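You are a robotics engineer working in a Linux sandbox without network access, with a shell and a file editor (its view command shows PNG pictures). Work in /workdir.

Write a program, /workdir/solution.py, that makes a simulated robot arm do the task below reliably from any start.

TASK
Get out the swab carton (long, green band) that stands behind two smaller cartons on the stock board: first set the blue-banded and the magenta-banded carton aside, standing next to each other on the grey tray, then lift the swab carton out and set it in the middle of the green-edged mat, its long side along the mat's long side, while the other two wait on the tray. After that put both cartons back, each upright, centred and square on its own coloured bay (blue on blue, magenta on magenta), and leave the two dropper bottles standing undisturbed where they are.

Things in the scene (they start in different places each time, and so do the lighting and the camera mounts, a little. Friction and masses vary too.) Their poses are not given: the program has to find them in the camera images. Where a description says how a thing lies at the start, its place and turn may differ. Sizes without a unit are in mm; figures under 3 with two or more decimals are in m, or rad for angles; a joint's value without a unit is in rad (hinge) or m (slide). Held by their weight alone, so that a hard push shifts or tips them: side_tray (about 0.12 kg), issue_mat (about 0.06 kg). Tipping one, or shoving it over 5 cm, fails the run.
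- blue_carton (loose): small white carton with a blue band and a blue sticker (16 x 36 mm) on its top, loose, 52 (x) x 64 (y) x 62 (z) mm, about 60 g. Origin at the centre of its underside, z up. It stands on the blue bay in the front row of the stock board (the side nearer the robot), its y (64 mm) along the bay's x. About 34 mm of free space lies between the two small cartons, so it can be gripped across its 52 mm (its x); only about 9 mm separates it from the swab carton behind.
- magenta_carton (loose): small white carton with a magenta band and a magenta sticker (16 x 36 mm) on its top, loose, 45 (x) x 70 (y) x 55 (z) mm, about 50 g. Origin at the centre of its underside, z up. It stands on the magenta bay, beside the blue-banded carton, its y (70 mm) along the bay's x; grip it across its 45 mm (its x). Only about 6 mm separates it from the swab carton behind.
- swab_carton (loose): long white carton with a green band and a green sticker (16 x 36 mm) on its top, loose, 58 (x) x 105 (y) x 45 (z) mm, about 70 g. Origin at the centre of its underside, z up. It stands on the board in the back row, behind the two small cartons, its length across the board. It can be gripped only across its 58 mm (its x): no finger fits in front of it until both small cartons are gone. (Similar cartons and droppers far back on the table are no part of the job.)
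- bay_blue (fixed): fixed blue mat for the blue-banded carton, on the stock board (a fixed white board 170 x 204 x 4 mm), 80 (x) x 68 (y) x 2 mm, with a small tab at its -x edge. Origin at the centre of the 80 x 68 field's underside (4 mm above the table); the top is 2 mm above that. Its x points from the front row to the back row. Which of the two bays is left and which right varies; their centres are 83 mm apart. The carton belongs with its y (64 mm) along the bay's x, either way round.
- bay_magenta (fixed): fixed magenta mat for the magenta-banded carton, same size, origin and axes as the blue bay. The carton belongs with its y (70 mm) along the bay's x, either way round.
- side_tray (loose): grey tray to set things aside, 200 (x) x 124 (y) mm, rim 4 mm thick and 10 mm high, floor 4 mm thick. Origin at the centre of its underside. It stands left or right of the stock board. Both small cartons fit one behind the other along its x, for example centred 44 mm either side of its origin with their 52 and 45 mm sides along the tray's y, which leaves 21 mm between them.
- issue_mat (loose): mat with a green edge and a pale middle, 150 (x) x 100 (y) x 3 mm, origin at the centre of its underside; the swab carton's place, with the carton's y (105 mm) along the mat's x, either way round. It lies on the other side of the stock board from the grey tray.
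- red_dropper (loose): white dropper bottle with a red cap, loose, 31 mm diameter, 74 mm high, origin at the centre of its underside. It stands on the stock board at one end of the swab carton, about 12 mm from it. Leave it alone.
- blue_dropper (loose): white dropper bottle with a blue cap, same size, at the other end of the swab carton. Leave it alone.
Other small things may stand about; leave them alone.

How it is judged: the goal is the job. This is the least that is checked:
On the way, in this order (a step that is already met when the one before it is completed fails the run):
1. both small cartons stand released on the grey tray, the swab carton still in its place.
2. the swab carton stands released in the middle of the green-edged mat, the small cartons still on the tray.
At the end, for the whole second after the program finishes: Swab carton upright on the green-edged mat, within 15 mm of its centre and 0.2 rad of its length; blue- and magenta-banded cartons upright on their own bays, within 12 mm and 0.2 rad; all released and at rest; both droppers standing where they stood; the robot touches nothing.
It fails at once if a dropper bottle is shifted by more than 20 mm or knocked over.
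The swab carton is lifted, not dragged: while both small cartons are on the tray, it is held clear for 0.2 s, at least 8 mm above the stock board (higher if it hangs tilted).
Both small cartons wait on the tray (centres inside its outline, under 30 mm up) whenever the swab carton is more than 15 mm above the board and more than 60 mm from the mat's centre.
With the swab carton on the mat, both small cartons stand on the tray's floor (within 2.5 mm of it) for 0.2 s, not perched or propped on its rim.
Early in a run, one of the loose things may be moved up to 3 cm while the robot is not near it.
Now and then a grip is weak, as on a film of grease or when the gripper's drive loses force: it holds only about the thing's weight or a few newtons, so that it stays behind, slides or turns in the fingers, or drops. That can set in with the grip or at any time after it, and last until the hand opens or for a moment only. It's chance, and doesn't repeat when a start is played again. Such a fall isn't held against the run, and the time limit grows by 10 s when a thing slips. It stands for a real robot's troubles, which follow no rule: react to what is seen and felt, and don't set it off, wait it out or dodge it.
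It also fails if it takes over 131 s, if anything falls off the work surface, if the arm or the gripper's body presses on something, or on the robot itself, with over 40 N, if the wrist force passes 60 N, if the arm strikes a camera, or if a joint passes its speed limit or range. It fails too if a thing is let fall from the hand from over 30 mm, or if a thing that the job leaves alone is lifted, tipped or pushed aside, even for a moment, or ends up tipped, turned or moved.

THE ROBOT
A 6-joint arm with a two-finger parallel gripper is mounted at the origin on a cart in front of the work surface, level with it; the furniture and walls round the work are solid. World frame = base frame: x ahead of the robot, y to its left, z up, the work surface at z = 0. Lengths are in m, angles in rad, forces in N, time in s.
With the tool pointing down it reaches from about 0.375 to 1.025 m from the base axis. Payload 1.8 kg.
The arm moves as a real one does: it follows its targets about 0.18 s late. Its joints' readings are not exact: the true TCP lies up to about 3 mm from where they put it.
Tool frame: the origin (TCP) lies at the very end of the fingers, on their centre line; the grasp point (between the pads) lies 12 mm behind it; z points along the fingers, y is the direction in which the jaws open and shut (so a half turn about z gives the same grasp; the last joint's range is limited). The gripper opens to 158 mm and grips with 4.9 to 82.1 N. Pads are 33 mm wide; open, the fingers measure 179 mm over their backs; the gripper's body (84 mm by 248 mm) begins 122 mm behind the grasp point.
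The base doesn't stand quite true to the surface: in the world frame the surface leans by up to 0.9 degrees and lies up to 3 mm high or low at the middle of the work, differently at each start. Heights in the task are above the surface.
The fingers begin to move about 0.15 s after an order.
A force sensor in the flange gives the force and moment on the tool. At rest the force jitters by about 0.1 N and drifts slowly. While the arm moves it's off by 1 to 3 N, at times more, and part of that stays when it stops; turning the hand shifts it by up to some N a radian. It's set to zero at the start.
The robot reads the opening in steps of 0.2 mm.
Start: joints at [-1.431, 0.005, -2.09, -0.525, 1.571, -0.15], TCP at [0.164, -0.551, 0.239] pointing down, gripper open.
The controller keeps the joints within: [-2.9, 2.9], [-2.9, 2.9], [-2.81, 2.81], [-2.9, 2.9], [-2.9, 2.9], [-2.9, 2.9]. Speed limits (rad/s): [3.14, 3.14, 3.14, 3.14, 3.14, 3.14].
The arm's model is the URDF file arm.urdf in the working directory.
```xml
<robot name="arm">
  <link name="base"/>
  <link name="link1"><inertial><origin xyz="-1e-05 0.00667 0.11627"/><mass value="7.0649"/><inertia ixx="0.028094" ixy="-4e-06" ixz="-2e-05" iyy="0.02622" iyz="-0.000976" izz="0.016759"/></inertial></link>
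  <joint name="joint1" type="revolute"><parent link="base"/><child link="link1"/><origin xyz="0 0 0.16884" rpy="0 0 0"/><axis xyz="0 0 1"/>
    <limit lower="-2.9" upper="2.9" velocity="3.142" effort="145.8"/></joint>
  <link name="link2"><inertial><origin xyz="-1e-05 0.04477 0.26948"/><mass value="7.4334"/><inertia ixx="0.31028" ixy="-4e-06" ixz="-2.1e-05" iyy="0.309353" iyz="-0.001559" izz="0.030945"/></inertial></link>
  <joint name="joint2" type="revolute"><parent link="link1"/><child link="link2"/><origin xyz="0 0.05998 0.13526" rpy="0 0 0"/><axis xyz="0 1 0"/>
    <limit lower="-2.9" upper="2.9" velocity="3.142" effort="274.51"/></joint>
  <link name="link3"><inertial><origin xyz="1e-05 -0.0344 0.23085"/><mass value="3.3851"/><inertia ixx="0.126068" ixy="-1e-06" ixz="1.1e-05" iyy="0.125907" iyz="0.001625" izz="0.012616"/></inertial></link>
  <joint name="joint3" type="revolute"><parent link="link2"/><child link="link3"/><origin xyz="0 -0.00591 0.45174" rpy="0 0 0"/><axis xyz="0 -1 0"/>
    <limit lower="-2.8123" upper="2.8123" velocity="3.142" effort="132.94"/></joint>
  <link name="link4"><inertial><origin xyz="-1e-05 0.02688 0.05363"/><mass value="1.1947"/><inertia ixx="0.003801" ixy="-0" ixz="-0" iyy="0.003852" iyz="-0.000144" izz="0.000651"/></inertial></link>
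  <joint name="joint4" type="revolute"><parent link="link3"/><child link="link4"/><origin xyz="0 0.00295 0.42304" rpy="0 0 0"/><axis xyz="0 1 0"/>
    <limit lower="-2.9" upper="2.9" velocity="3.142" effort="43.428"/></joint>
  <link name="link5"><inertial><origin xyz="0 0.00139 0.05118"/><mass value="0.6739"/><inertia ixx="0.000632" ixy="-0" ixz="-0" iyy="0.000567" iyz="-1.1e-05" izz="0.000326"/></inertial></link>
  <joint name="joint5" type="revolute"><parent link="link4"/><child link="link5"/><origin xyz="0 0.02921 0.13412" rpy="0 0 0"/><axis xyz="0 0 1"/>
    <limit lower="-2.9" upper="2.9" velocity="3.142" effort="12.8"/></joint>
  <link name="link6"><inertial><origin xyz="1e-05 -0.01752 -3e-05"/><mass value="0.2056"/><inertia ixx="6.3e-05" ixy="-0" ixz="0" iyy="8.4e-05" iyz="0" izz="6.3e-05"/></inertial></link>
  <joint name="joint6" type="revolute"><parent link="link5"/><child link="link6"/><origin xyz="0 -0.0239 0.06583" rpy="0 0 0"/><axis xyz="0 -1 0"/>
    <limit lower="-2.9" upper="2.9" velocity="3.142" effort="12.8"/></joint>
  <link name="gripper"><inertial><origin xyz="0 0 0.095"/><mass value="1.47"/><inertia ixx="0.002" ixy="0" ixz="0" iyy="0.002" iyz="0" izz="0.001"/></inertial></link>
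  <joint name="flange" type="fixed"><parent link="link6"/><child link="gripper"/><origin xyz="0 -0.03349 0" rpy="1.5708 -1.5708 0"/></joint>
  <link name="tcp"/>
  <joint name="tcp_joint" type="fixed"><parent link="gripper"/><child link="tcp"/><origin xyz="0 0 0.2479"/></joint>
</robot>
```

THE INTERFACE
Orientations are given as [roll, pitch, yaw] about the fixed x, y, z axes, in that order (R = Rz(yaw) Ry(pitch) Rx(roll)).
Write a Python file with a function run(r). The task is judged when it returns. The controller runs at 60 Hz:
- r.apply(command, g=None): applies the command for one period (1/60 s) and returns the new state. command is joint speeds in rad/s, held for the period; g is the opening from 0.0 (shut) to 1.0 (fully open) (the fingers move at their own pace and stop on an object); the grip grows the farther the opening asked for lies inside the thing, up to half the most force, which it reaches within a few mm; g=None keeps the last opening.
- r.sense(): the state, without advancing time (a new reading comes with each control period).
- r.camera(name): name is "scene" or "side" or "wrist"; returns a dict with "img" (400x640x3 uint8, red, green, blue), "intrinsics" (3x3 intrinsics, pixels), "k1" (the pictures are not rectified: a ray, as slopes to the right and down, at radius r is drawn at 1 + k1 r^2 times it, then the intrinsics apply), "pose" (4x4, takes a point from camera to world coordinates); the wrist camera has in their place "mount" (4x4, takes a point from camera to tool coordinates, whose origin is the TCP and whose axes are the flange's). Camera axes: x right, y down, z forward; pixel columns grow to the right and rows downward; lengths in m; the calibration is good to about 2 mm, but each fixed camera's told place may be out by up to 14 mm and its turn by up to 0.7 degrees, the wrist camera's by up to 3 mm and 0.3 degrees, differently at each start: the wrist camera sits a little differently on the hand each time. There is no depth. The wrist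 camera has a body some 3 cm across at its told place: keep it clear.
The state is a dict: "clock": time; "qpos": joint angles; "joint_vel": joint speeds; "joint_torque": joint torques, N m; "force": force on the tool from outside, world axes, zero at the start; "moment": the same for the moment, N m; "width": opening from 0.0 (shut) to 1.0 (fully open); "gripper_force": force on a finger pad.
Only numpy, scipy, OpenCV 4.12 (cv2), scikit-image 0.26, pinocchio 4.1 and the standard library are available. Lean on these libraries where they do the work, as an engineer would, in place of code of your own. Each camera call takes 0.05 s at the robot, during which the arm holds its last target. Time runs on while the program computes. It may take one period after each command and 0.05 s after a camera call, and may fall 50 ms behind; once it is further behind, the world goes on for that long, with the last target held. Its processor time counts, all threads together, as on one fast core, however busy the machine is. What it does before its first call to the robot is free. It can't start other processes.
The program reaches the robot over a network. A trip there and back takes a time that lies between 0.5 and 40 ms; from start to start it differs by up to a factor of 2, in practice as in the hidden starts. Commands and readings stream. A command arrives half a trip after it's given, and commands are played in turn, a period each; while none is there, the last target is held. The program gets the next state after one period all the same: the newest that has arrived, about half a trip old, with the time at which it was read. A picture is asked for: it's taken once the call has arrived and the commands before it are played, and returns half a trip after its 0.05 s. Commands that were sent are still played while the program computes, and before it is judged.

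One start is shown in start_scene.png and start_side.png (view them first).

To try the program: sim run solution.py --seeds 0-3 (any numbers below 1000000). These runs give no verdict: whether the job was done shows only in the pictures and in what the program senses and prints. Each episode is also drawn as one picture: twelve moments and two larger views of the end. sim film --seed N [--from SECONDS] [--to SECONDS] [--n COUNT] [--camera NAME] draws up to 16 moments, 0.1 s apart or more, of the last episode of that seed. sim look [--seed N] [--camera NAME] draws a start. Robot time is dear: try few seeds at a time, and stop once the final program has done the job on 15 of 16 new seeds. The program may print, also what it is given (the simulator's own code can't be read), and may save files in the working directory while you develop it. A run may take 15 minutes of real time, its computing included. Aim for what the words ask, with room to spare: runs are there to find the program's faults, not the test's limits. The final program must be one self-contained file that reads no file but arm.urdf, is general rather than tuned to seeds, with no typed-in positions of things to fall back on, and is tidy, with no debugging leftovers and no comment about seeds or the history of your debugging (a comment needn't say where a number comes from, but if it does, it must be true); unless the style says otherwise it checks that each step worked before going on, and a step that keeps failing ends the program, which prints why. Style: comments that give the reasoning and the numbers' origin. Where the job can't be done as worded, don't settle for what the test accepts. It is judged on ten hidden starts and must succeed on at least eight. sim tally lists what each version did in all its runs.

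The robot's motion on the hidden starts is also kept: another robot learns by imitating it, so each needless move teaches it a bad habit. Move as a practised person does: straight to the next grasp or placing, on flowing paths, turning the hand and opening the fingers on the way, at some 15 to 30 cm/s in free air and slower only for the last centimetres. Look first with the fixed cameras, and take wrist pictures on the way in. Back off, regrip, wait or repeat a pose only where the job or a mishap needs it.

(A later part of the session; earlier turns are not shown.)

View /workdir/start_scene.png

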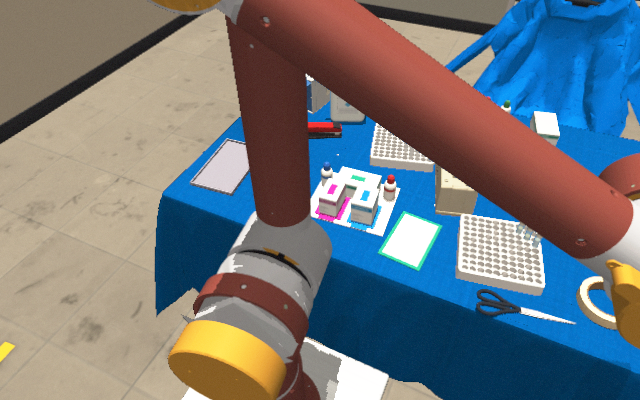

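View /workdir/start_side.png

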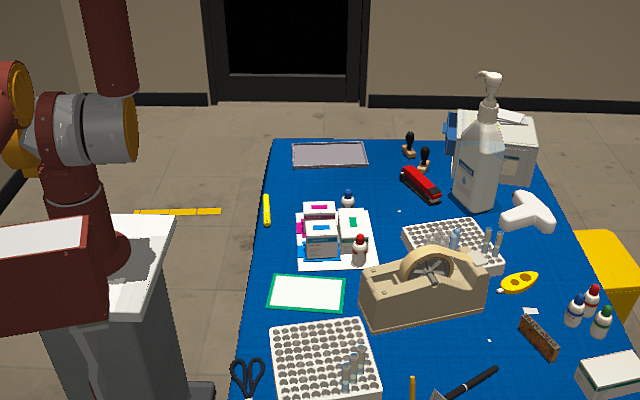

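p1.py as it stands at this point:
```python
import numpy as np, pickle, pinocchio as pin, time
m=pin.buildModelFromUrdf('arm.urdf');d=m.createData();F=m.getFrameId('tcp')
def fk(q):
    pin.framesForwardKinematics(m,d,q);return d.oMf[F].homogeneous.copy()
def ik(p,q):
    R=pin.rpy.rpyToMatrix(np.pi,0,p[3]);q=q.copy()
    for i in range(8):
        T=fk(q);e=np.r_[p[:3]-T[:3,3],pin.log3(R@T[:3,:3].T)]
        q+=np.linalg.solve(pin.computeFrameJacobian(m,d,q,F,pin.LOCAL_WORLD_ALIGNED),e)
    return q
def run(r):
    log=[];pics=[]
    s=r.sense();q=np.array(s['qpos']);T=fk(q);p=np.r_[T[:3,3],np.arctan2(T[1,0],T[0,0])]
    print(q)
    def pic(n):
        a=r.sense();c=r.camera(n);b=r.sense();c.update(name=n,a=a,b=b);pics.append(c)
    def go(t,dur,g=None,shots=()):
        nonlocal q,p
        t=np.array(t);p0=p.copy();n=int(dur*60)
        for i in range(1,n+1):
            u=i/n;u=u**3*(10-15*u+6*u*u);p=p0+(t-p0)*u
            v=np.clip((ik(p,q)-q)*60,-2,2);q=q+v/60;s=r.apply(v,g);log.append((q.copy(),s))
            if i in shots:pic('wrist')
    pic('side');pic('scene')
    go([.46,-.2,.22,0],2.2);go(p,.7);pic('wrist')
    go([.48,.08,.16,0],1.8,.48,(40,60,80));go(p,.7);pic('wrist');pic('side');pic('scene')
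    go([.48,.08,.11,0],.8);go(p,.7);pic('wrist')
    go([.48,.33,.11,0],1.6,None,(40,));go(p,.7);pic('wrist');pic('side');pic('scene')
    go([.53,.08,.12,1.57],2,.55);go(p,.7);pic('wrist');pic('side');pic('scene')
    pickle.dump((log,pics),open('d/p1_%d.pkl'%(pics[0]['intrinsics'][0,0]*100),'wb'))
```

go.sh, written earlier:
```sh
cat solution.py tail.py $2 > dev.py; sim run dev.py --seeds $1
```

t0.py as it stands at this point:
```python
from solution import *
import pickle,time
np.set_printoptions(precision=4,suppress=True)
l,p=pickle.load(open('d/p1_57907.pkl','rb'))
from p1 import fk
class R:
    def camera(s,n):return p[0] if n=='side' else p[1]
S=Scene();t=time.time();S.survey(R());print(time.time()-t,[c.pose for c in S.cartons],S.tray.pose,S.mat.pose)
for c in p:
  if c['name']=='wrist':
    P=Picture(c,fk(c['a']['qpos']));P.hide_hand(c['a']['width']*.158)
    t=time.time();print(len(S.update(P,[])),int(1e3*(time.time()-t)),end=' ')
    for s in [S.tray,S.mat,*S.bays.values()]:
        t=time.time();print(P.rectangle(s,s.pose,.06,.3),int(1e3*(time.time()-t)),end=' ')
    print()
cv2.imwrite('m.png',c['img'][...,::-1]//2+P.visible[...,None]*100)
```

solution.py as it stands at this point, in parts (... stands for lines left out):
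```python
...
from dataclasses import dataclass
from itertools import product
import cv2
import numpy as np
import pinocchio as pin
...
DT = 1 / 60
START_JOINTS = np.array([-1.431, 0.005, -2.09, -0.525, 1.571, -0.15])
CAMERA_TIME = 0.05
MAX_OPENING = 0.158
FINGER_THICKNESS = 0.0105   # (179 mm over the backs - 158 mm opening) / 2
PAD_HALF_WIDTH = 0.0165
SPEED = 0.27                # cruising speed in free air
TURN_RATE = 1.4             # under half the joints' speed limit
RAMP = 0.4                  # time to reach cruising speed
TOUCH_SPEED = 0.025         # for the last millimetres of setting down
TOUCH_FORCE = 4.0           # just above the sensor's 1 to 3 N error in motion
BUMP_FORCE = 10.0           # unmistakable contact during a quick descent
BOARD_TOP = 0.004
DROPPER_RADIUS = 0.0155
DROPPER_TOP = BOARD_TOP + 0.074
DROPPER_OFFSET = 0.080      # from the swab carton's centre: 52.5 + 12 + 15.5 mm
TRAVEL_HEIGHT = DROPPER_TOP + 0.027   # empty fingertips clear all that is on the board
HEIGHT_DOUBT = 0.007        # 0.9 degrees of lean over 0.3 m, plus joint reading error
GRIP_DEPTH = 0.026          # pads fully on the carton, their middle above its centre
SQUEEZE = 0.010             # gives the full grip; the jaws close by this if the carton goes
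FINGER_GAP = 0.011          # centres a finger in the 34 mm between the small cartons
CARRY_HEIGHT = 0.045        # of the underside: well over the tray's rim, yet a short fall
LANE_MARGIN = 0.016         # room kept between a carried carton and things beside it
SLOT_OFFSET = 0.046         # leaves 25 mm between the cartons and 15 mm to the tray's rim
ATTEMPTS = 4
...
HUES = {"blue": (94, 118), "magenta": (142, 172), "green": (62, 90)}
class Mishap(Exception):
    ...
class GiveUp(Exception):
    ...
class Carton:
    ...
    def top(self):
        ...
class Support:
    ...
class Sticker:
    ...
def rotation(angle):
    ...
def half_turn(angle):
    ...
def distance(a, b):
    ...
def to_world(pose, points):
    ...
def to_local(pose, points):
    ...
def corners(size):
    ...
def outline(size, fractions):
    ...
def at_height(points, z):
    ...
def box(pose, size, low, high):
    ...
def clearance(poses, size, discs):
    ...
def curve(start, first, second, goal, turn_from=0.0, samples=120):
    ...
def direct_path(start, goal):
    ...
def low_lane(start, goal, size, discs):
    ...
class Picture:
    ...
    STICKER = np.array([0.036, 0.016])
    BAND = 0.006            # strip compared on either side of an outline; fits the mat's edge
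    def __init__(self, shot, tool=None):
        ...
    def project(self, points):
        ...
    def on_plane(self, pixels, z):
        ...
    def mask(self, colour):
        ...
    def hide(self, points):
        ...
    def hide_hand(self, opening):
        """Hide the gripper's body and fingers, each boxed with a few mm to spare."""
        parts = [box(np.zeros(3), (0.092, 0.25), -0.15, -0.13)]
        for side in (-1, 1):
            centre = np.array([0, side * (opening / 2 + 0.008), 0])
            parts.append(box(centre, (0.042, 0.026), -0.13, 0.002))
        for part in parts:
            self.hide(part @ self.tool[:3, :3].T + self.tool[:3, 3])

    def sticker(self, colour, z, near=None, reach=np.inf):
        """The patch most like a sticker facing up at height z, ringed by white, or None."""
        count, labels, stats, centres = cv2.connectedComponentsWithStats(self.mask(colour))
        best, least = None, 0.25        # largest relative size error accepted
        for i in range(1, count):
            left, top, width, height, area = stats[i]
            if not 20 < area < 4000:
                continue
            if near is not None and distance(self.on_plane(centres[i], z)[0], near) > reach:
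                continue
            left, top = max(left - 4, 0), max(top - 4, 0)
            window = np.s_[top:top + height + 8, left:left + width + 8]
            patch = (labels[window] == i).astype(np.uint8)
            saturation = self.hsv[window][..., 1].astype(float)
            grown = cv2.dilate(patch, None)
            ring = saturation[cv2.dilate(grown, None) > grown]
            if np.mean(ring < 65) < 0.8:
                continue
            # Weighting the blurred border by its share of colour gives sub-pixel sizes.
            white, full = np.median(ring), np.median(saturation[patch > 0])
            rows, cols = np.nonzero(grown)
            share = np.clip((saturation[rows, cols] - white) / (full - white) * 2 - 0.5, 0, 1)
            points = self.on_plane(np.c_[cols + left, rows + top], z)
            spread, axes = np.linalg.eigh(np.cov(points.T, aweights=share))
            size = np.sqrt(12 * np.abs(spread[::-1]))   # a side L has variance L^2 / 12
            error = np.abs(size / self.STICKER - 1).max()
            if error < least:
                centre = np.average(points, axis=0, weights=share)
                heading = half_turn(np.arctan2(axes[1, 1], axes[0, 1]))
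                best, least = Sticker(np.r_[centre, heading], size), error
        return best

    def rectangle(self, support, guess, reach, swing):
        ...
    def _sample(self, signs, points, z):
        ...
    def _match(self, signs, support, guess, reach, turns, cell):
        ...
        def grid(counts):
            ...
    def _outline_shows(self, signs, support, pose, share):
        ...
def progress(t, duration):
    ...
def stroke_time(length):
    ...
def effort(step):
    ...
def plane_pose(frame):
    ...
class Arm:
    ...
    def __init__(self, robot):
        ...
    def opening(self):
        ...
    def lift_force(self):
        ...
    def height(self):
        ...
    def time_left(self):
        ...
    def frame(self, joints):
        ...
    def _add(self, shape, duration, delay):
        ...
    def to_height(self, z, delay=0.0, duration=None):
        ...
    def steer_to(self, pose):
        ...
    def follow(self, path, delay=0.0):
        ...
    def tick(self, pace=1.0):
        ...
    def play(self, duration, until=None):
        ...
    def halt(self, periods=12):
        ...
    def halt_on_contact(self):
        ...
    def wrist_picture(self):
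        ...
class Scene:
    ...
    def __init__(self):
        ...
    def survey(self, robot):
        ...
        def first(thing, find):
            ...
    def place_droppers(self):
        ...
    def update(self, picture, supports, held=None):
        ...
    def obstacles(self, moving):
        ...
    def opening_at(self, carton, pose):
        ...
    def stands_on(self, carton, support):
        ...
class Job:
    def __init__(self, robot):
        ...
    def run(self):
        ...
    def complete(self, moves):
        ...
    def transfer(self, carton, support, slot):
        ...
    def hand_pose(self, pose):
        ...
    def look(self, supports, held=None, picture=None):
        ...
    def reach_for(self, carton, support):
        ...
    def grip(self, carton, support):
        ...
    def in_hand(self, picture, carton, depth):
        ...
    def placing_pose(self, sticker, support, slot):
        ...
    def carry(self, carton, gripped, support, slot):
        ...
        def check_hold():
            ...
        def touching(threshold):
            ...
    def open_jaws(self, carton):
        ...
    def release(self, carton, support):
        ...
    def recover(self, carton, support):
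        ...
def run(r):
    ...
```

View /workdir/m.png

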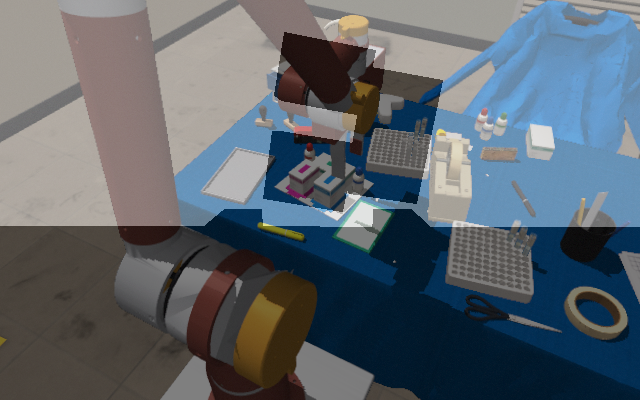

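```bash
cd /workdir; python3 - <<'E'
s=open('solution.py').read()
a=s.index('        """Hide the gripper\'s body and');b=s.index('    def sticker(')
s=s[:a]+'''        """Hide the gripper's body, seen below a slope of 0.35, and the fingers, boxed loosely."""
        self.visible[int(self.intrinsics[1, 2] + 0.35 * self.intrinsics[1, 1]):] = 0
        for side in (-1, 1):
            finger = box(np.array([0, side * (opening / 2 + 0.008), 0]), (0.042, 0.026), -0.13, 0.002)
            self.hide(finger @ self.tool[:3, :3].T + self.tool[:3, 3])

'''+s[b:]
open('solution.py','w').write(s)
E
sed -i "s/cv2.imwrite('m.png',c\[/cv2.imwrite('m.png',p[14][/" t0.py; python3 t0.py; sh go.sh 2; cat $(ls -t d/*.txt|head -1)
```

View /workdir/m.png

```text
0.1958942413330078 [array([ 0.5476,  0.2168, -0.1488]), array([ 0.5336,  0.1339, -0.1947]), array([0.6093, 0.163 , 1.3979])] [0.5024 0.4049 0.1663] [ 0.4821 -0.0148 -0.0287]
2 6 None 12 [ 0.4796  0.0013 -0.0437] 22 None 4 None 2 
3 7 None 11 [ 0.4796  0.0023 -0.0437] 21 None 2 None 2 
3 6 None 10 [ 0.4796  0.0033 -0.0437] 21 None 4 None 2 
3 5 [0.4914 0.3737 0.1513] 29 [ 0.4807  0.0043 -0.0437] 26 None 3 None 3 
3 7 [0.4913 0.3747 0.1513] 33 [ 0.4807  0.0043 -0.0437] 25 None 4 None 3 
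3 8 [0.4914 0.3737 0.1513] 30 [ 0.4807  0.0043 -0.0437] 25 None 3 None 3 
3 9 [0.4911 0.3757 0.1513] 32 [ 0.4807  0.0063 -0.0437] 22 None 3 None 3 
3 7 [0.4916 0.3788 0.1513] 33 None 24 None 2 None 3 
3 6 None 11 [ 0.4837  0.0052 -0.0437] 20 None 3 None 3 
seed 2: ran (36.0 s, 0.39 s of it while the program computed)
  peaks (forces smoothed over 0.04 s; joint_speed as a share of its limit): {'wrist_N': 16.19, 'joint_speed': 0.41}
  printed:
    Done: the swab carton is on the mat and both small cartons are on their bays.
    d/r_2166039
seed 2 drawn, picture: /workdir/pics/film_4_2.png
1 run
0.10 sticker ('magenta', (([ 0.5476,  0.2168, -0.1488]), ([33.2325, 15.7745]))) 3ms
0.10 sticker ('blue', (([ 0.5336,  0.1339, -0.1947]), ([34.6445, 15.3006]))) 0ms
0.10 sticker ('green', (([0.6093, 0.163 , 1.3979]), ([36.3481, 13.9851]))) 0ms
0.16 rectangle ('mat', ([ 0.4821, -0.0148, -0.0287])) 79ms
0.16 rectangle ('tray', ([0.5024, 0.4049, 0.1663])) 39ms
3.61 sticker ('magenta', (([ 0.5391,  0.2011, -0.0586]), ([29.7474, 14.4648]))) 2ms
3.61 sticker ('blue', (([ 0.5233,  0.1222, -0.1662]), ([34.4669, 14.4843]))) 3ms
3.61 sticker ('green', (([0.5978, 0.1497, 1.4226]), ([33.8635, 14.4845]))) 1ms
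3.61 rectangle ('tray', None) 39ms
4.77 sticker ('magenta', (([ 0.5371,  0.2018, -0.1613]), ([34.7359, 15.0261]))) 2ms
4.77 in_hand (([-0.0028, -0.0013, -0.1059]), ([34.7359, 15.0261])) 5ms
4.77 sticker ('blue', (([ 0.5235,  0.1216, -0.171 ]), ([34.88  , 15.1087]))) 1ms
4.77 sticker ('green', (([0.5979, 0.1488, 1.4239]), ([34.6904, 14.8068]))) 0ms
4.77 rectangle ('tray', None) 11ms
4.83 low_lane [  0.   6.  18.  27.  38.  55.  74.  95. 117. 139.] 65ms
6.10 sticker ('magenta', (([0.5416, 0.3426, 0.0552]), ([34.6483, 15.0144]))) 3ms
6.10 in_hand (([-0.0028, -0.0012, -0.1086]), ([34.6483, 15.0144])) 6ms
6.10 sticker ('blue', (([ 0.5246,  0.1229, -0.1767]), ([34.7069, 14.3944]))) 1ms
6.10 sticker ('green', (([0.5993, 0.15  , 1.4237]), ([33.4436, 14.5744]))) 0ms
6.10 rectangle ('tray', None) 17ms
6.98 halt_on_contact 0.03684660099512199 0ms
7.28 sticker ('magenta', (([0.5492, 0.4132, 0.1642]), ([35.1391, 15.1925]))) 0ms
7.28 sticker ('blue', None) 0ms
7.28 sticker ('green', None) 0ms
7.28 rectangle ('tray', None) 9ms
7.65 release ('magenta carton', 'tray', ([47.5,  0.4]), -0.002) 61ms
8.93 sticker ('magenta', (([0.5483, 0.4135, 0.1699]), ([35.0377, 14.7999]))) 0ms
8.93 sticker ('blue', (([ 0.5242,  0.1198, -0.0981]), ([32.5475, 14.1678]))) 4ms
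8.93 sticker ('green', (([0.5977, 0.1475, 1.4217]), ([33.6266, 14.5015]))) 3ms
8.93 rectangle ('tray', None) 39ms
9.98 sticker ('blue', (([ 0.5238,  0.1187, -0.141 ]), ([34.6763, 15.0414]))) 3ms
9.98 in_hand (([-0.001 , -0.0014, -0.0433]), ([34.6763, 15.0414])) 4ms
9.98 sticker ('magenta', None) 1ms
9.98 sticker ('green', (([0.5973, 0.1483, 1.4196]), ([34.9863, 15.0102]))) 0ms
9.98 rectangle ('tray', None) 9ms
10.03 low_lane [ 6. 24. 38. 49. 64. 69. 48. 29. 21. 23.] 52ms
11.57 sticker ('blue', (([0.4733, 0.3299, 0.0781]), ([34.5512, 15.013 ]))) 0ms
11.57 in_hand (([-0.001 , -0.0014, -0.0441]), ([34.5512, 15.013 ])) 3ms
11.57 sticker ('magenta', (([0.5488, 0.4151, 0.1692]), ([35.3818, 14.8092]))) 1ms
11.57 sticker ('green', (([0.5986, 0.1502, 1.4242]), ([33.455 , 14.7148]))) 1ms
11.57 rectangle ('tray', None) 32ms
12.42 halt_on_contact 0.04445459762244719 0ms
12.73 sticker ('magenta', (([0.5515, 0.4145, 0.1613]), ([35.454 , 15.3368]))) 3ms
12.73 sticker ('blue', (([0.4581, 0.398 , 0.1656]), ([35.2723, 15.3339]))) 4ms
12.73 sticker ('green', None) 0ms
12.73 rectangle ('tray', ([0.4954, 0.3804, 0.1513])) 35ms
13.05 release ('blue carton', 'tray', ([-34.2,  23. ]), 0.014) 103ms
13.57 sticker ('magenta', (([0.5523, 0.4145, 0.16  ]), ([34.6403, 15.0035]))) 2ms
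13.57 sticker ('blue', (([0.4591, 0.3981, 0.1658]), ([34.8577, 15.1432]))) 3ms
13.57 sticker ('green', None) 2ms
13.57 rectangle ('tray', ([0.4962, 0.3816, 0.1363])) 30ms
14.68 sticker ('magenta', (([0.5513, 0.4134, 0.1558]), ([34.9228, 15.1374]))) 0ms
14.68 in_hand (([-0.0017, -0.0012, -0.0046]), ([34.9228, 15.1374])) 3ms
14.68 sticker ('blue', None) 0ms
14.68 sticker ('green', None) 1ms
14.68 rectangle ('tray', None) 10ms
14.72 low_lane [27. 24. 22. 20. 19. 18. 17. 17. 16. 15.] 48ms
15.18 sticker ('magenta', (([0.5477, 0.4104, 0.155 ]), ([35.0643, 15.1453]))) 0ms
15.18 in_hand (([-0.0015, -0.0013, -0.0047]), ([35.0643, 15.1453])) 2ms
15.18 sticker ('blue', None) 0ms
15.18 sticker ('green', None) 1ms
15.18 rectangle ('tray', None) 10ms
16.19 halt_on_contact 0.0336939847459799 0ms
16.51 sticker ('magenta', (([0.5439, 0.3887, 0.1425]), ([35.1713, 15.2897]))) 2ms
16.51 sticker ('blue', None) 1ms
16.51 sticker ('green', None) 0ms
16.51 rectangle ('tray', None) 14ms
16.88 release ('magenta carton', 'tray', ([48.2,  0.6]), 0.006) 78ms
18.32 sticker ('magenta', (([0.5452, 0.3868, 0.1466]), ([34.9438, 15.0369]))) 3ms
18.32 sticker ('blue', (([0.4615, 0.397 , 0.1748]), ([34.5156, 14.5061]))) 1ms
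18.32 sticker ('green', (([0.6011, 0.147 , 1.4267]), ([33.9134, 14.2739]))) 1ms
18.32 rectangle ('mat', None) 11ms
19.46 sticker ('green', (([0.6029, 0.1484, 1.4293]), ([34.2723, 14.6913]))) 3ms
19.46 in_hand (([ 0.0015, -0.001 ,  0.0023]), ([34.2723, 14.6913])) 4ms
19.46 sticker ('magenta', None) 0ms
19.46 sticker ('blue', None) 0ms
19.46 rectangle ('mat', None) 7ms
19.51 low_lane [12. 10. 15. 31. 38. 32. 18. 31. 47. 52.] 47ms
21.31 sticker ('green', (([0.4842, 0.0306, 0.2634]), ([34.3958, 14.8555]))) 3ms
21.31 in_hand (([ 0.0015, -0.0014, -0.    ]), ([34.3958, 14.8555])) 4ms
21.31 sticker ('magenta', None) 0ms
21.31 sticker ('blue', None) 1ms
21.31 rectangle ('mat', None) 10ms
22.34 halt_on_contact 0.02202645397670322 0ms
22.66 sticker ('magenta', None) 2ms
22.66 sticker ('blue', None) 1ms
22.66 sticker ('green', (([ 0.485 , -0.0153, -0.0252]), ([34.0355, 14.8212]))) 2ms
22.66 rectangle ('mat', None) 9ms
23.07 release ('swab carton', 'mat', ([ 2.9, -0.5]), 0.004) 74ms
24.76 sticker ('magenta', (([0.544 , 0.3901, 0.1413]), ([35.1383, 14.6906]))) 1ms
24.76 sticker ('blue', (([0.46  , 0.4006, 0.168 ]), ([35.0298, 14.5615]))) 1ms
24.76 sticker ('green', None) 1ms
24.76 rectangle ('blue bay', ([ 0.5235,  0.1224, -0.1529])) 11ms
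25.83 sticker ('blue', (([0.4606, 0.3992, 0.1657]), ([35.0474, 15.2286]))) 3ms
25.83 in_hand (([-0.0004, -0.0014, -0.002 ]), ([35.0474, 15.2286])) 5ms
25.83 sticker ('magenta', (([0.5445, 0.3888, 0.1391]), ([35.3425, 15.215 ]))) 1ms
25.83 sticker ('green', None) 0ms
25.83 rectangle ('blue bay', None) 3ms
25.83 low_lane [14. 18. 18. 22. 47. 75. 73. 63. 58. 52.] 42ms
27.37 sticker ('blue', (([ 0.5032,  0.1892, -0.0744]), ([35.2763, 15.2851]))) 0ms
27.37 in_hand (([-0.0001, -0.0013, -0.0011]), ([35.2763, 15.2851])) 3ms
27.37 sticker ('magenta', (([0.5435, 0.3887, 0.1409]), ([35.081 , 14.9142]))) 2ms
27.37 sticker ('green', (([ 0.486 , -0.0144, -0.0325]), ([34.2696, 13.8883]))) 2ms
27.37 rectangle ('blue bay', ([ 0.523 ,  0.1194, -0.1679])) 9ms
28.45 halt_on_contact 0.04000582071754055 0ms
28.77 sticker ('magenta', None) 0ms
28.77 sticker ('blue', (([ 0.5261,  0.1193, -0.1719]), ([35.0091, 15.1836]))) 0ms
28.77 sticker ('green', (([ 0.4861, -0.0138, -0.0283]), ([34.3215, 14.6595]))) 0ms
28.77 rectangle ('blue bay', None) 3ms
29.12 release ('blue carton', 'blue bay', ([3. , 0.4]), -0.004) 58ms
30.30 sticker ('magenta', (([0.5437, 0.3899, 0.1396]), ([34.9499, 14.52  ]))) 0ms
30.30 sticker ('blue', (([ 0.5274,  0.1208, -0.1704]), ([34.7656, 14.3902]))) 0ms
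30.30 sticker ('green', None) 0ms
30.30 rectangle ('magenta bay', ([ 0.5362,  0.2035, -0.1529])) 11ms
31.40 sticker ('magenta', (([0.5443, 0.3886, 0.1374]), ([34.9437, 15.2026]))) 0ms
31.40 in_hand (([-0.0004, -0.0014, -0.0022]), ([34.9437, 15.2026])) 3ms
31.40 sticker ('blue', None) 0ms
31.40 sticker ('green', None) 0ms
31.40 rectangle ('magenta bay', ([ 0.5371,  0.2024, -0.1679])) 9ms
31.45 low_lane [134. 115.  96.  78.  60.  45.  32.  25.  24.  22.] 47ms
32.62 sticker ('magenta', (([ 0.5377,  0.2715, -0.0513]), ([35.1754, 15.2141]))) 2ms
32.62 in_hand (([-0.0002, -0.0013, -0.0012]), ([35.1754, 15.2141])) 3ms
32.62 sticker ('blue', (([ 0.5266,  0.119 , -0.1735]), ([34.8604, 14.5328]))) 0ms
32.62 sticker ('green', None) 0ms
32.62 rectangle ('magenta bay', None) 10ms
33.67 halt_on_contact 0.033975004772321016 0ms
33.98 sticker ('magenta', (([ 0.5397,  0.2028, -0.1681]), ([35.0804, 15.2381]))) 0ms
33.98 sticker ('blue', (([ 0.5266,  0.12  , -0.1694]), ([35.0587, 15.1241]))) 3ms
33.98 sticker ('green', (([ 0.486 , -0.0123,  0.0216]), ([34.0834, 13.7949]))) 1ms
33.98 rectangle ('magenta bay', None) 2ms
34.35 release ('magenta carton', 'magenta bay', ([2.5, 0.9]), -0.0) 43ms
```

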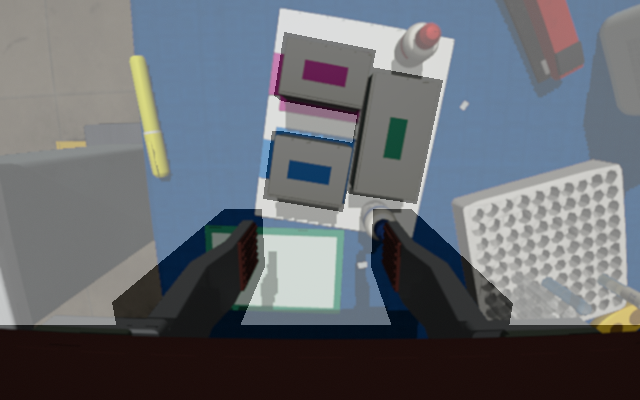

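```bash
cd /workdir; cat > v.py <<'E'
import sys,pickle,cv2,numpy as np
l,p=pickle.load(open(sys.argv[1]+'.pkl','rb'))
t0,t1=map(float,sys.argv[2:4]);I=[]
for c in p:
    if t0<=c['b']['clock']<=t1:
        i=c['img'][...,::-1].copy();cv2.putText(i,'%.2f'%c['b']['clock'],(5,390),0,1,(255,255,255),2);I.append(i)
while len(I)%3:I.append(I[0]*0)
cv2.imwrite('m.png',np.vstack([np.hstack(I[i:i+3]) for i in range(0,len(I),3)]))
E
python3 v.py d/r_2166039 1 23; cat > tr.py <<'E'
import sys,pickle,numpy as np
from p1 import fk
from solution import START_JOINTS
np.set_printoptions(precision=1,suppress=True,linewidth=170)
l,p=pickle.load(open(sys.argv[1]+'.pkl','rb'));t0,t1=map(float,sys.argv[2:4]);q=START_JOINTS.copy()
for i,(v,g,s) in enumerate(l):
    q=q+v/60
    if t0<=s['clock']<=t1 and i%int(sys.argv[4])==0:print('%.2f'%s['clock'],fk(q)[:3,3]*1e3,fk(s['qpos'])[:3,3]*1e3,s['force'],'%.1f %.1f %.1f'%(g*158,s['width']*158,s['gripper_force']))
E
python3 tr.py d/r_2166039 3.5 8 3
```

View /workdir/m.png

```text
3.52 [536.2 187.3 116.2] [518.1 145.7 133.4] [0.7 1.9 1.1] 67.0 67.0 0.0
3.62 [540.1 197.4 112.4] [527.6 169.7 124.3] [-0.3  0.3 -0.3] 63.6 67.0 0.0
3.67 [543.  205.  109.3] [531.1 179.8 120.1] [-0.3  1.9  0.2] 63.6 67.0 0.0
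3.73 [544.2 208.9 107.1] [533.7 186.7 116.9] [-1.6 -0.3  0.5] 63.6 67.0 0.0
3.77 [543.7 209.  105.8] [536.7 194.3 114.1] [-1.   3.6  0.3] 63.6 66.0 0.0
3.83 [542.2 206.6 104.7] [539.  200.5 111.7] [-0.2  3.5  0.5] 63.6 64.4 0.0
3.88 [540.5 203.5 102.4] [540.6 204.  109.5] [0.1 3.8 0.9] 63.6 63.8 0.0
3.92 [539.4 201.6  98. ] [540.9 205.  107.5] [0.  3.  0.7] 63.6 63.6 0.0
3.98 [539.1 201.1  91. ] [541.4 204.9 106.3] [-1.1  2.1 -0.7] 63.6 63.6 0.0
4.03 [539.1 201.1  81.7] [543.4 205.  105.7] [0.8 0.9 1. ] 63.6 63.6 0.0
4.08 [539.1 201.1  71.2] [544.3 205.7 102.9] [1.3 1.6 2.4] 63.6 63.6 0.0
4.12 [539.1 201.1  60.4] [543.6 205.6  96.2] [-1.5  1.8  2.2] 63.6 63.6 0.0
4.17 [539.1 201.1  50.8] [542.6 204.9  87.2] [-3.3  1.7  1.1] 63.6 63.6 0.0
4.22 [539.1 201.1  43.3] [541.9 205.   77.4] [-0.5  2.4  0.4] 63.6 63.6 0.0
4.28 [539.1 201.1  38.3] [541.4 205.   67.5] [0.2 2.6 0.7] 63.6 63.6 0.0
4.33 [539.1 201.1  35.8] [540.8 204.5  58.2] [ 1.   1.2 -0.9] 63.6 63.6 0.0
4.38 [539.1 201.1  35. ] [540.1 204.4  50.2] [-1.8  1.6 -1.1] 63.6 63.6 0.0
4.42 [539.1 201.1  35. ] [539.5 204.5  44.4] [-1.6  2.1 -1.5] 63.6 63.6 0.0
4.47 [539.1 201.1  35. ] [539.4 204.3  40.8] [-1.2  2.5 -0.3] 35.0 63.6 0.0
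4.53 [539.1 201.1  35. ] [539.6 204.3  38.9] [-1.   2.   0.1] 35.0 63.6 0.0
4.58 [539.1 201.1  35. ] [539.7 204.5  37.9] [-0.4  3.   0.5] 35.0 63.6 0.0
4.62 [539.1 201.1  35. ] [539.9 203.9  37.3] [-0.4  1.6  0.5] 35.0 62.4 0.0
4.67 [539.1 201.1  35. ] [539.9 203.3  36.9] [-0.3  1.6  0.7] 35.0 53.4 0.0
4.85 [539.1 201.1  35. ] [540.4 202.7  36.7] [-1.3  3.1  4.4] 35.0 46.9 38.5
4.90 [539.1 201.1  35.7] [540.5 202.6  36.7] [-1.9  3.2  5.9] 35.0 46.9 38.5
4.95 [539.1 201.1  38.3] [540.5 202.5  36.7] [-2.   3.6  6.4] 35.0 46.9 38.5
5.00 [539.1 201.1  43.4] [540.6 202.5  36.7] [-1.7  3.6  6. ] 35.0 46.9 38.5
5.05 [539.1 201.1  50.7] [540.6 202.3  36.7] [-0.   4.4  2.2] 35.0 46.9 38.4
5.10 [539.1 201.1  58.7] [538.9 200.6  36.9] [ 1.3  1.2 -3.1] 35.0 46.9 38.5
5.15 [539.1 201.1  65.9] [536.1 199.4  39.1] [-1.6 -0.1 -3.9] 35.0 46.9 38.5
5.20 [539.  201.9  70.9] [535.1 199.8  44.7] [-0.5  2.3 -3.5] 35.0 46.9 38.5
5.25 [538.5 204.2  73.4] [535.4 199.8  51.8] [-0.   2.5 -0.2] 35.0 46.9 38.5
5.30 [537.7 208.6  74. ] [535.8 199.7  58. ] [-0.8  2.  -1.4] 35.0 46.9 38.5
5.35 [536.7 215.6  74. ] [536.3 200.   63.2] [-0.9  1.9 -0.5] 35.0 46.9 38.5
5.40 [535.7 224.9  74. ] [537.2 200.8  67. ] [-0.5  0.6  0. ] 35.0 47.1 38.5
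5.45 [534.8 236.3  74. ] [537.4 204.7  69.3] [-0.2 -1.  -0.3] 35.0 47.1 38.5
5.50 [534.5 248.8  74. ] [536.5 211.6  70.5] [-2.1  0.3 -0.8] 35.0 46.9 38.5
5.55 [534.6 261.8  74. ] [535.5 220.2  71.6] [-2.   0.4 -1.7] 35.0 47.1 38.5
5.60 [535.2 274.7  74. ] [535.7 231.1  73.9] [-1.6  2.4  0.6] 35.0 46.9 38.5
5.65 [536.1 287.6  74. ] [536.6 243.3  75.6] [-0.7  2.6 -0.5] 35.0 46.9 38.5
5.70 [537.3 300.5  74. ] [536.8 255.1  75.8] [ 0.3  1.2 -0.2] 35.0 46.9 38.5
5.75 [538.8 313.4  74. ] [536.7 267.6  75.5] [ 0.1  0.7 -0.8] 35.0 46.9 38.5
5.80 [540.4 326.2  74. ] [537.2 280.3  75.4] [-0.3  1.7 -1.4] 35.0 46.9 38.5
5.85 [542.1 339.1  74. ] [538.3 293.   75.4] [-1.6  0.3 -0.4] 35.0 46.9 38.5
5.90 [543.8 351.9  74. ] [539.7 305.8  75.4] [ 0.1 -0.2 -0.3] 35.0 46.9 38.5
5.95 [545.4 364.7  74. ] [541.1 318.6  75.4] [-1.5  1.4 -1.7] 35.0 46.9 38.5
6.00 [547.  377.4  74. ] [542.7 331.4  75.3] [-1.2  1.  -1.1] 35.0 46.9 38.5
6.05 [548.2 388.9  74. ] [544.2 344.2  75.2] [-2.7  2.4  1.3] 35.0 46.9 38.5
6.15 [549.1 398.6  74. ] [547.  369.1  75.1] [-0.6  5.9 -1. ] 35.0 46.9 38.5
6.20 [549.7 406.   74. ] [547.8 377.8  75.1] [-0.6  3.3 -1. ] 35.0 46.9 38.5
6.25 [550.  410.9  73.7] [548.8 385.   74.8] [-0.8  0.2 -0.3] 35.0 46.9 38.5
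6.30 [550.1 413.5  71.7] [549.3 392.7  74.4] [ 0.8  1.6 -1.2] 35.0 46.9 38.5
6.35 [550.2 414.4  67.1] [549.5 400.2  74.1] [-1.3  5.3 -0.4] 35.0 46.9 38.5
6.40 [550.2 414.5  60.5] [550.2 406.   73.6] [-1.7  2.9 -0.1] 35.0 46.9 38.5
6.45 [550.2 414.5  53.2] [550.5 409.3  71.4] [0.3 3.1 2.5] 35.0 46.9 38.5
6.50 [550.2 414.5  47. ] [549.6 410.7  66.4] [-0.5  1.9  1.2] 35.0 46.9 38.5
6.55 [550.2 414.5  43. ] [548.6 411.3  59.6] [-0.   2.3 -0.9] 35.0 46.9 38.5
6.60 [550.2 414.5  41. ] [548.4 411.8  53. ] [-1.9  0.9 -2.2] 35.0 46.9 38.5
6.65 [550.2 414.5  39.9] [549.3 412.3  48.1] [-1.2  1.6 -2.7] 35.0 46.9 38.5
6.70 [550.2 414.5  38.7] [550.2 412.9  44.7] [-0.1  2.5 -2. ] 35.0 46.9 38.5
6.75 [550.2 414.5  37.5] [550.7 413.4  42.4] [ 0.1  2.5 -1.1] 35.0 46.9 38.5
6.80 [550.2 414.5  36.2] [551.3 413.9  41. ] [ 0.1  2.5 -1. ] 35.0 46.9 38.5
6.85 [550.2 414.5  35. ] [551.9 414.4  40.1] [-0.2  2.1  0.1] 35.0 46.9 38.5
6.90 [550.2 414.5  33.7] [552.1 414.6  39.1] [-0.8  2.1  0.3] 35.0 46.9 38.5
6.95 [550.2 414.5  32.5] [551.8 414.5  37.6] [-0.6  2.3 -0.2] 35.0 46.9 38.5
7.00 [550.2 414.5  32.1] [551.9 414.6  36.8] [-2.7  0.9  4.6] 67.0 47.1 38.5
7.05 [550.2 414.5  36.8] [553.  415.4  36.8] [-3.1  1.1  9.5] 67.0 47.1 38.5
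7.10 [550.2 414.5  36.8] [553.3 415.6  36.8] [-1.1  2.2  5.8] 67.0 47.1 38.5
7.15 [550.2 414.5  36.8] [553.1 415.6  36.7] [0.5 2.6 2.9] 67.0 48.1 0.0
7.20 [550.2 414.5  36.8] [551.6 414.8  34.9] [-1.1  1.8 -0.6] 67.0 57.3 0.0
7.30 [550.2 414.5  36.9] [551.2 414.4  34.8] [-0.8  1.9  0.7] 67.0 65.8 0.0
7.35 [550.2 414.5  37.4] [551.5 414.7  35.2] [-0.7  3.   1. ] 67.0 66.6 0.0
7.40 [550.2 414.5  39.4] [550.4 414.   34.2] [-1.2  2.2 -0.4] 67.0 66.8 0.0
7.45 [550.2 414.5  43.9] [549.3 413.3  33.5] [-1.1  1.8 -1.4] 67.0 67.0 0.0
7.50 [550.2 414.5  51. ] [549.2 413.2  34.7] [-0.6  2.3 -1.3] 67.0 67.0 0.0
7.55 [550.2 414.5  60.2] [549.  413.1  37.4] [-0.1  2.2 -0.7] 67.0 67.0 0.0
7.60 [550.2 414.5  70.7] [548.2 412.6  41.4] [-0.1  1.9 -0.8] 67.0 67.0 0.0
7.65 [550.2 414.5  81.2] [547. 412.  47.] [-1.1  1.4 -1.6] 67.0 67.0 0.0
7.70 [550.2 414.3  90.5] [546.3 411.6  54.7] [-1.4  2.3 -2.4] 67.0 67.0 0.0
7.75 [550.1 413.2  97.7] [546.7 412.   64.3] [-1.1  2.1 -2.5] 67.0 67.0 0.0
7.80 [549.8 410.3 102.3] [547.7 412.4  74.7] [-1.7  2.   0.9] 67.0 67.0 0.0
7.85 [549.4 405.1 104.4] [548.5 412.8  84.3] [-2.   0.7  0.3] 67.0 67.0 0.0
7.90 [548.7 397.4 105. ] [548.2 412.8  92.1] [-2.   1.3  1.3] 74.0 67.0 0.0
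7.95 [547.8 387.4 105. ] [547.1 412.1  97.8] [-3.1  2.9 -0.2] 74.0 67.0 0.0
8.00 [546.8 375.7 105. ] [547.8 409.5 102.7] [-1.1  5.6  2. ] 74.0 67.0 0.0
```

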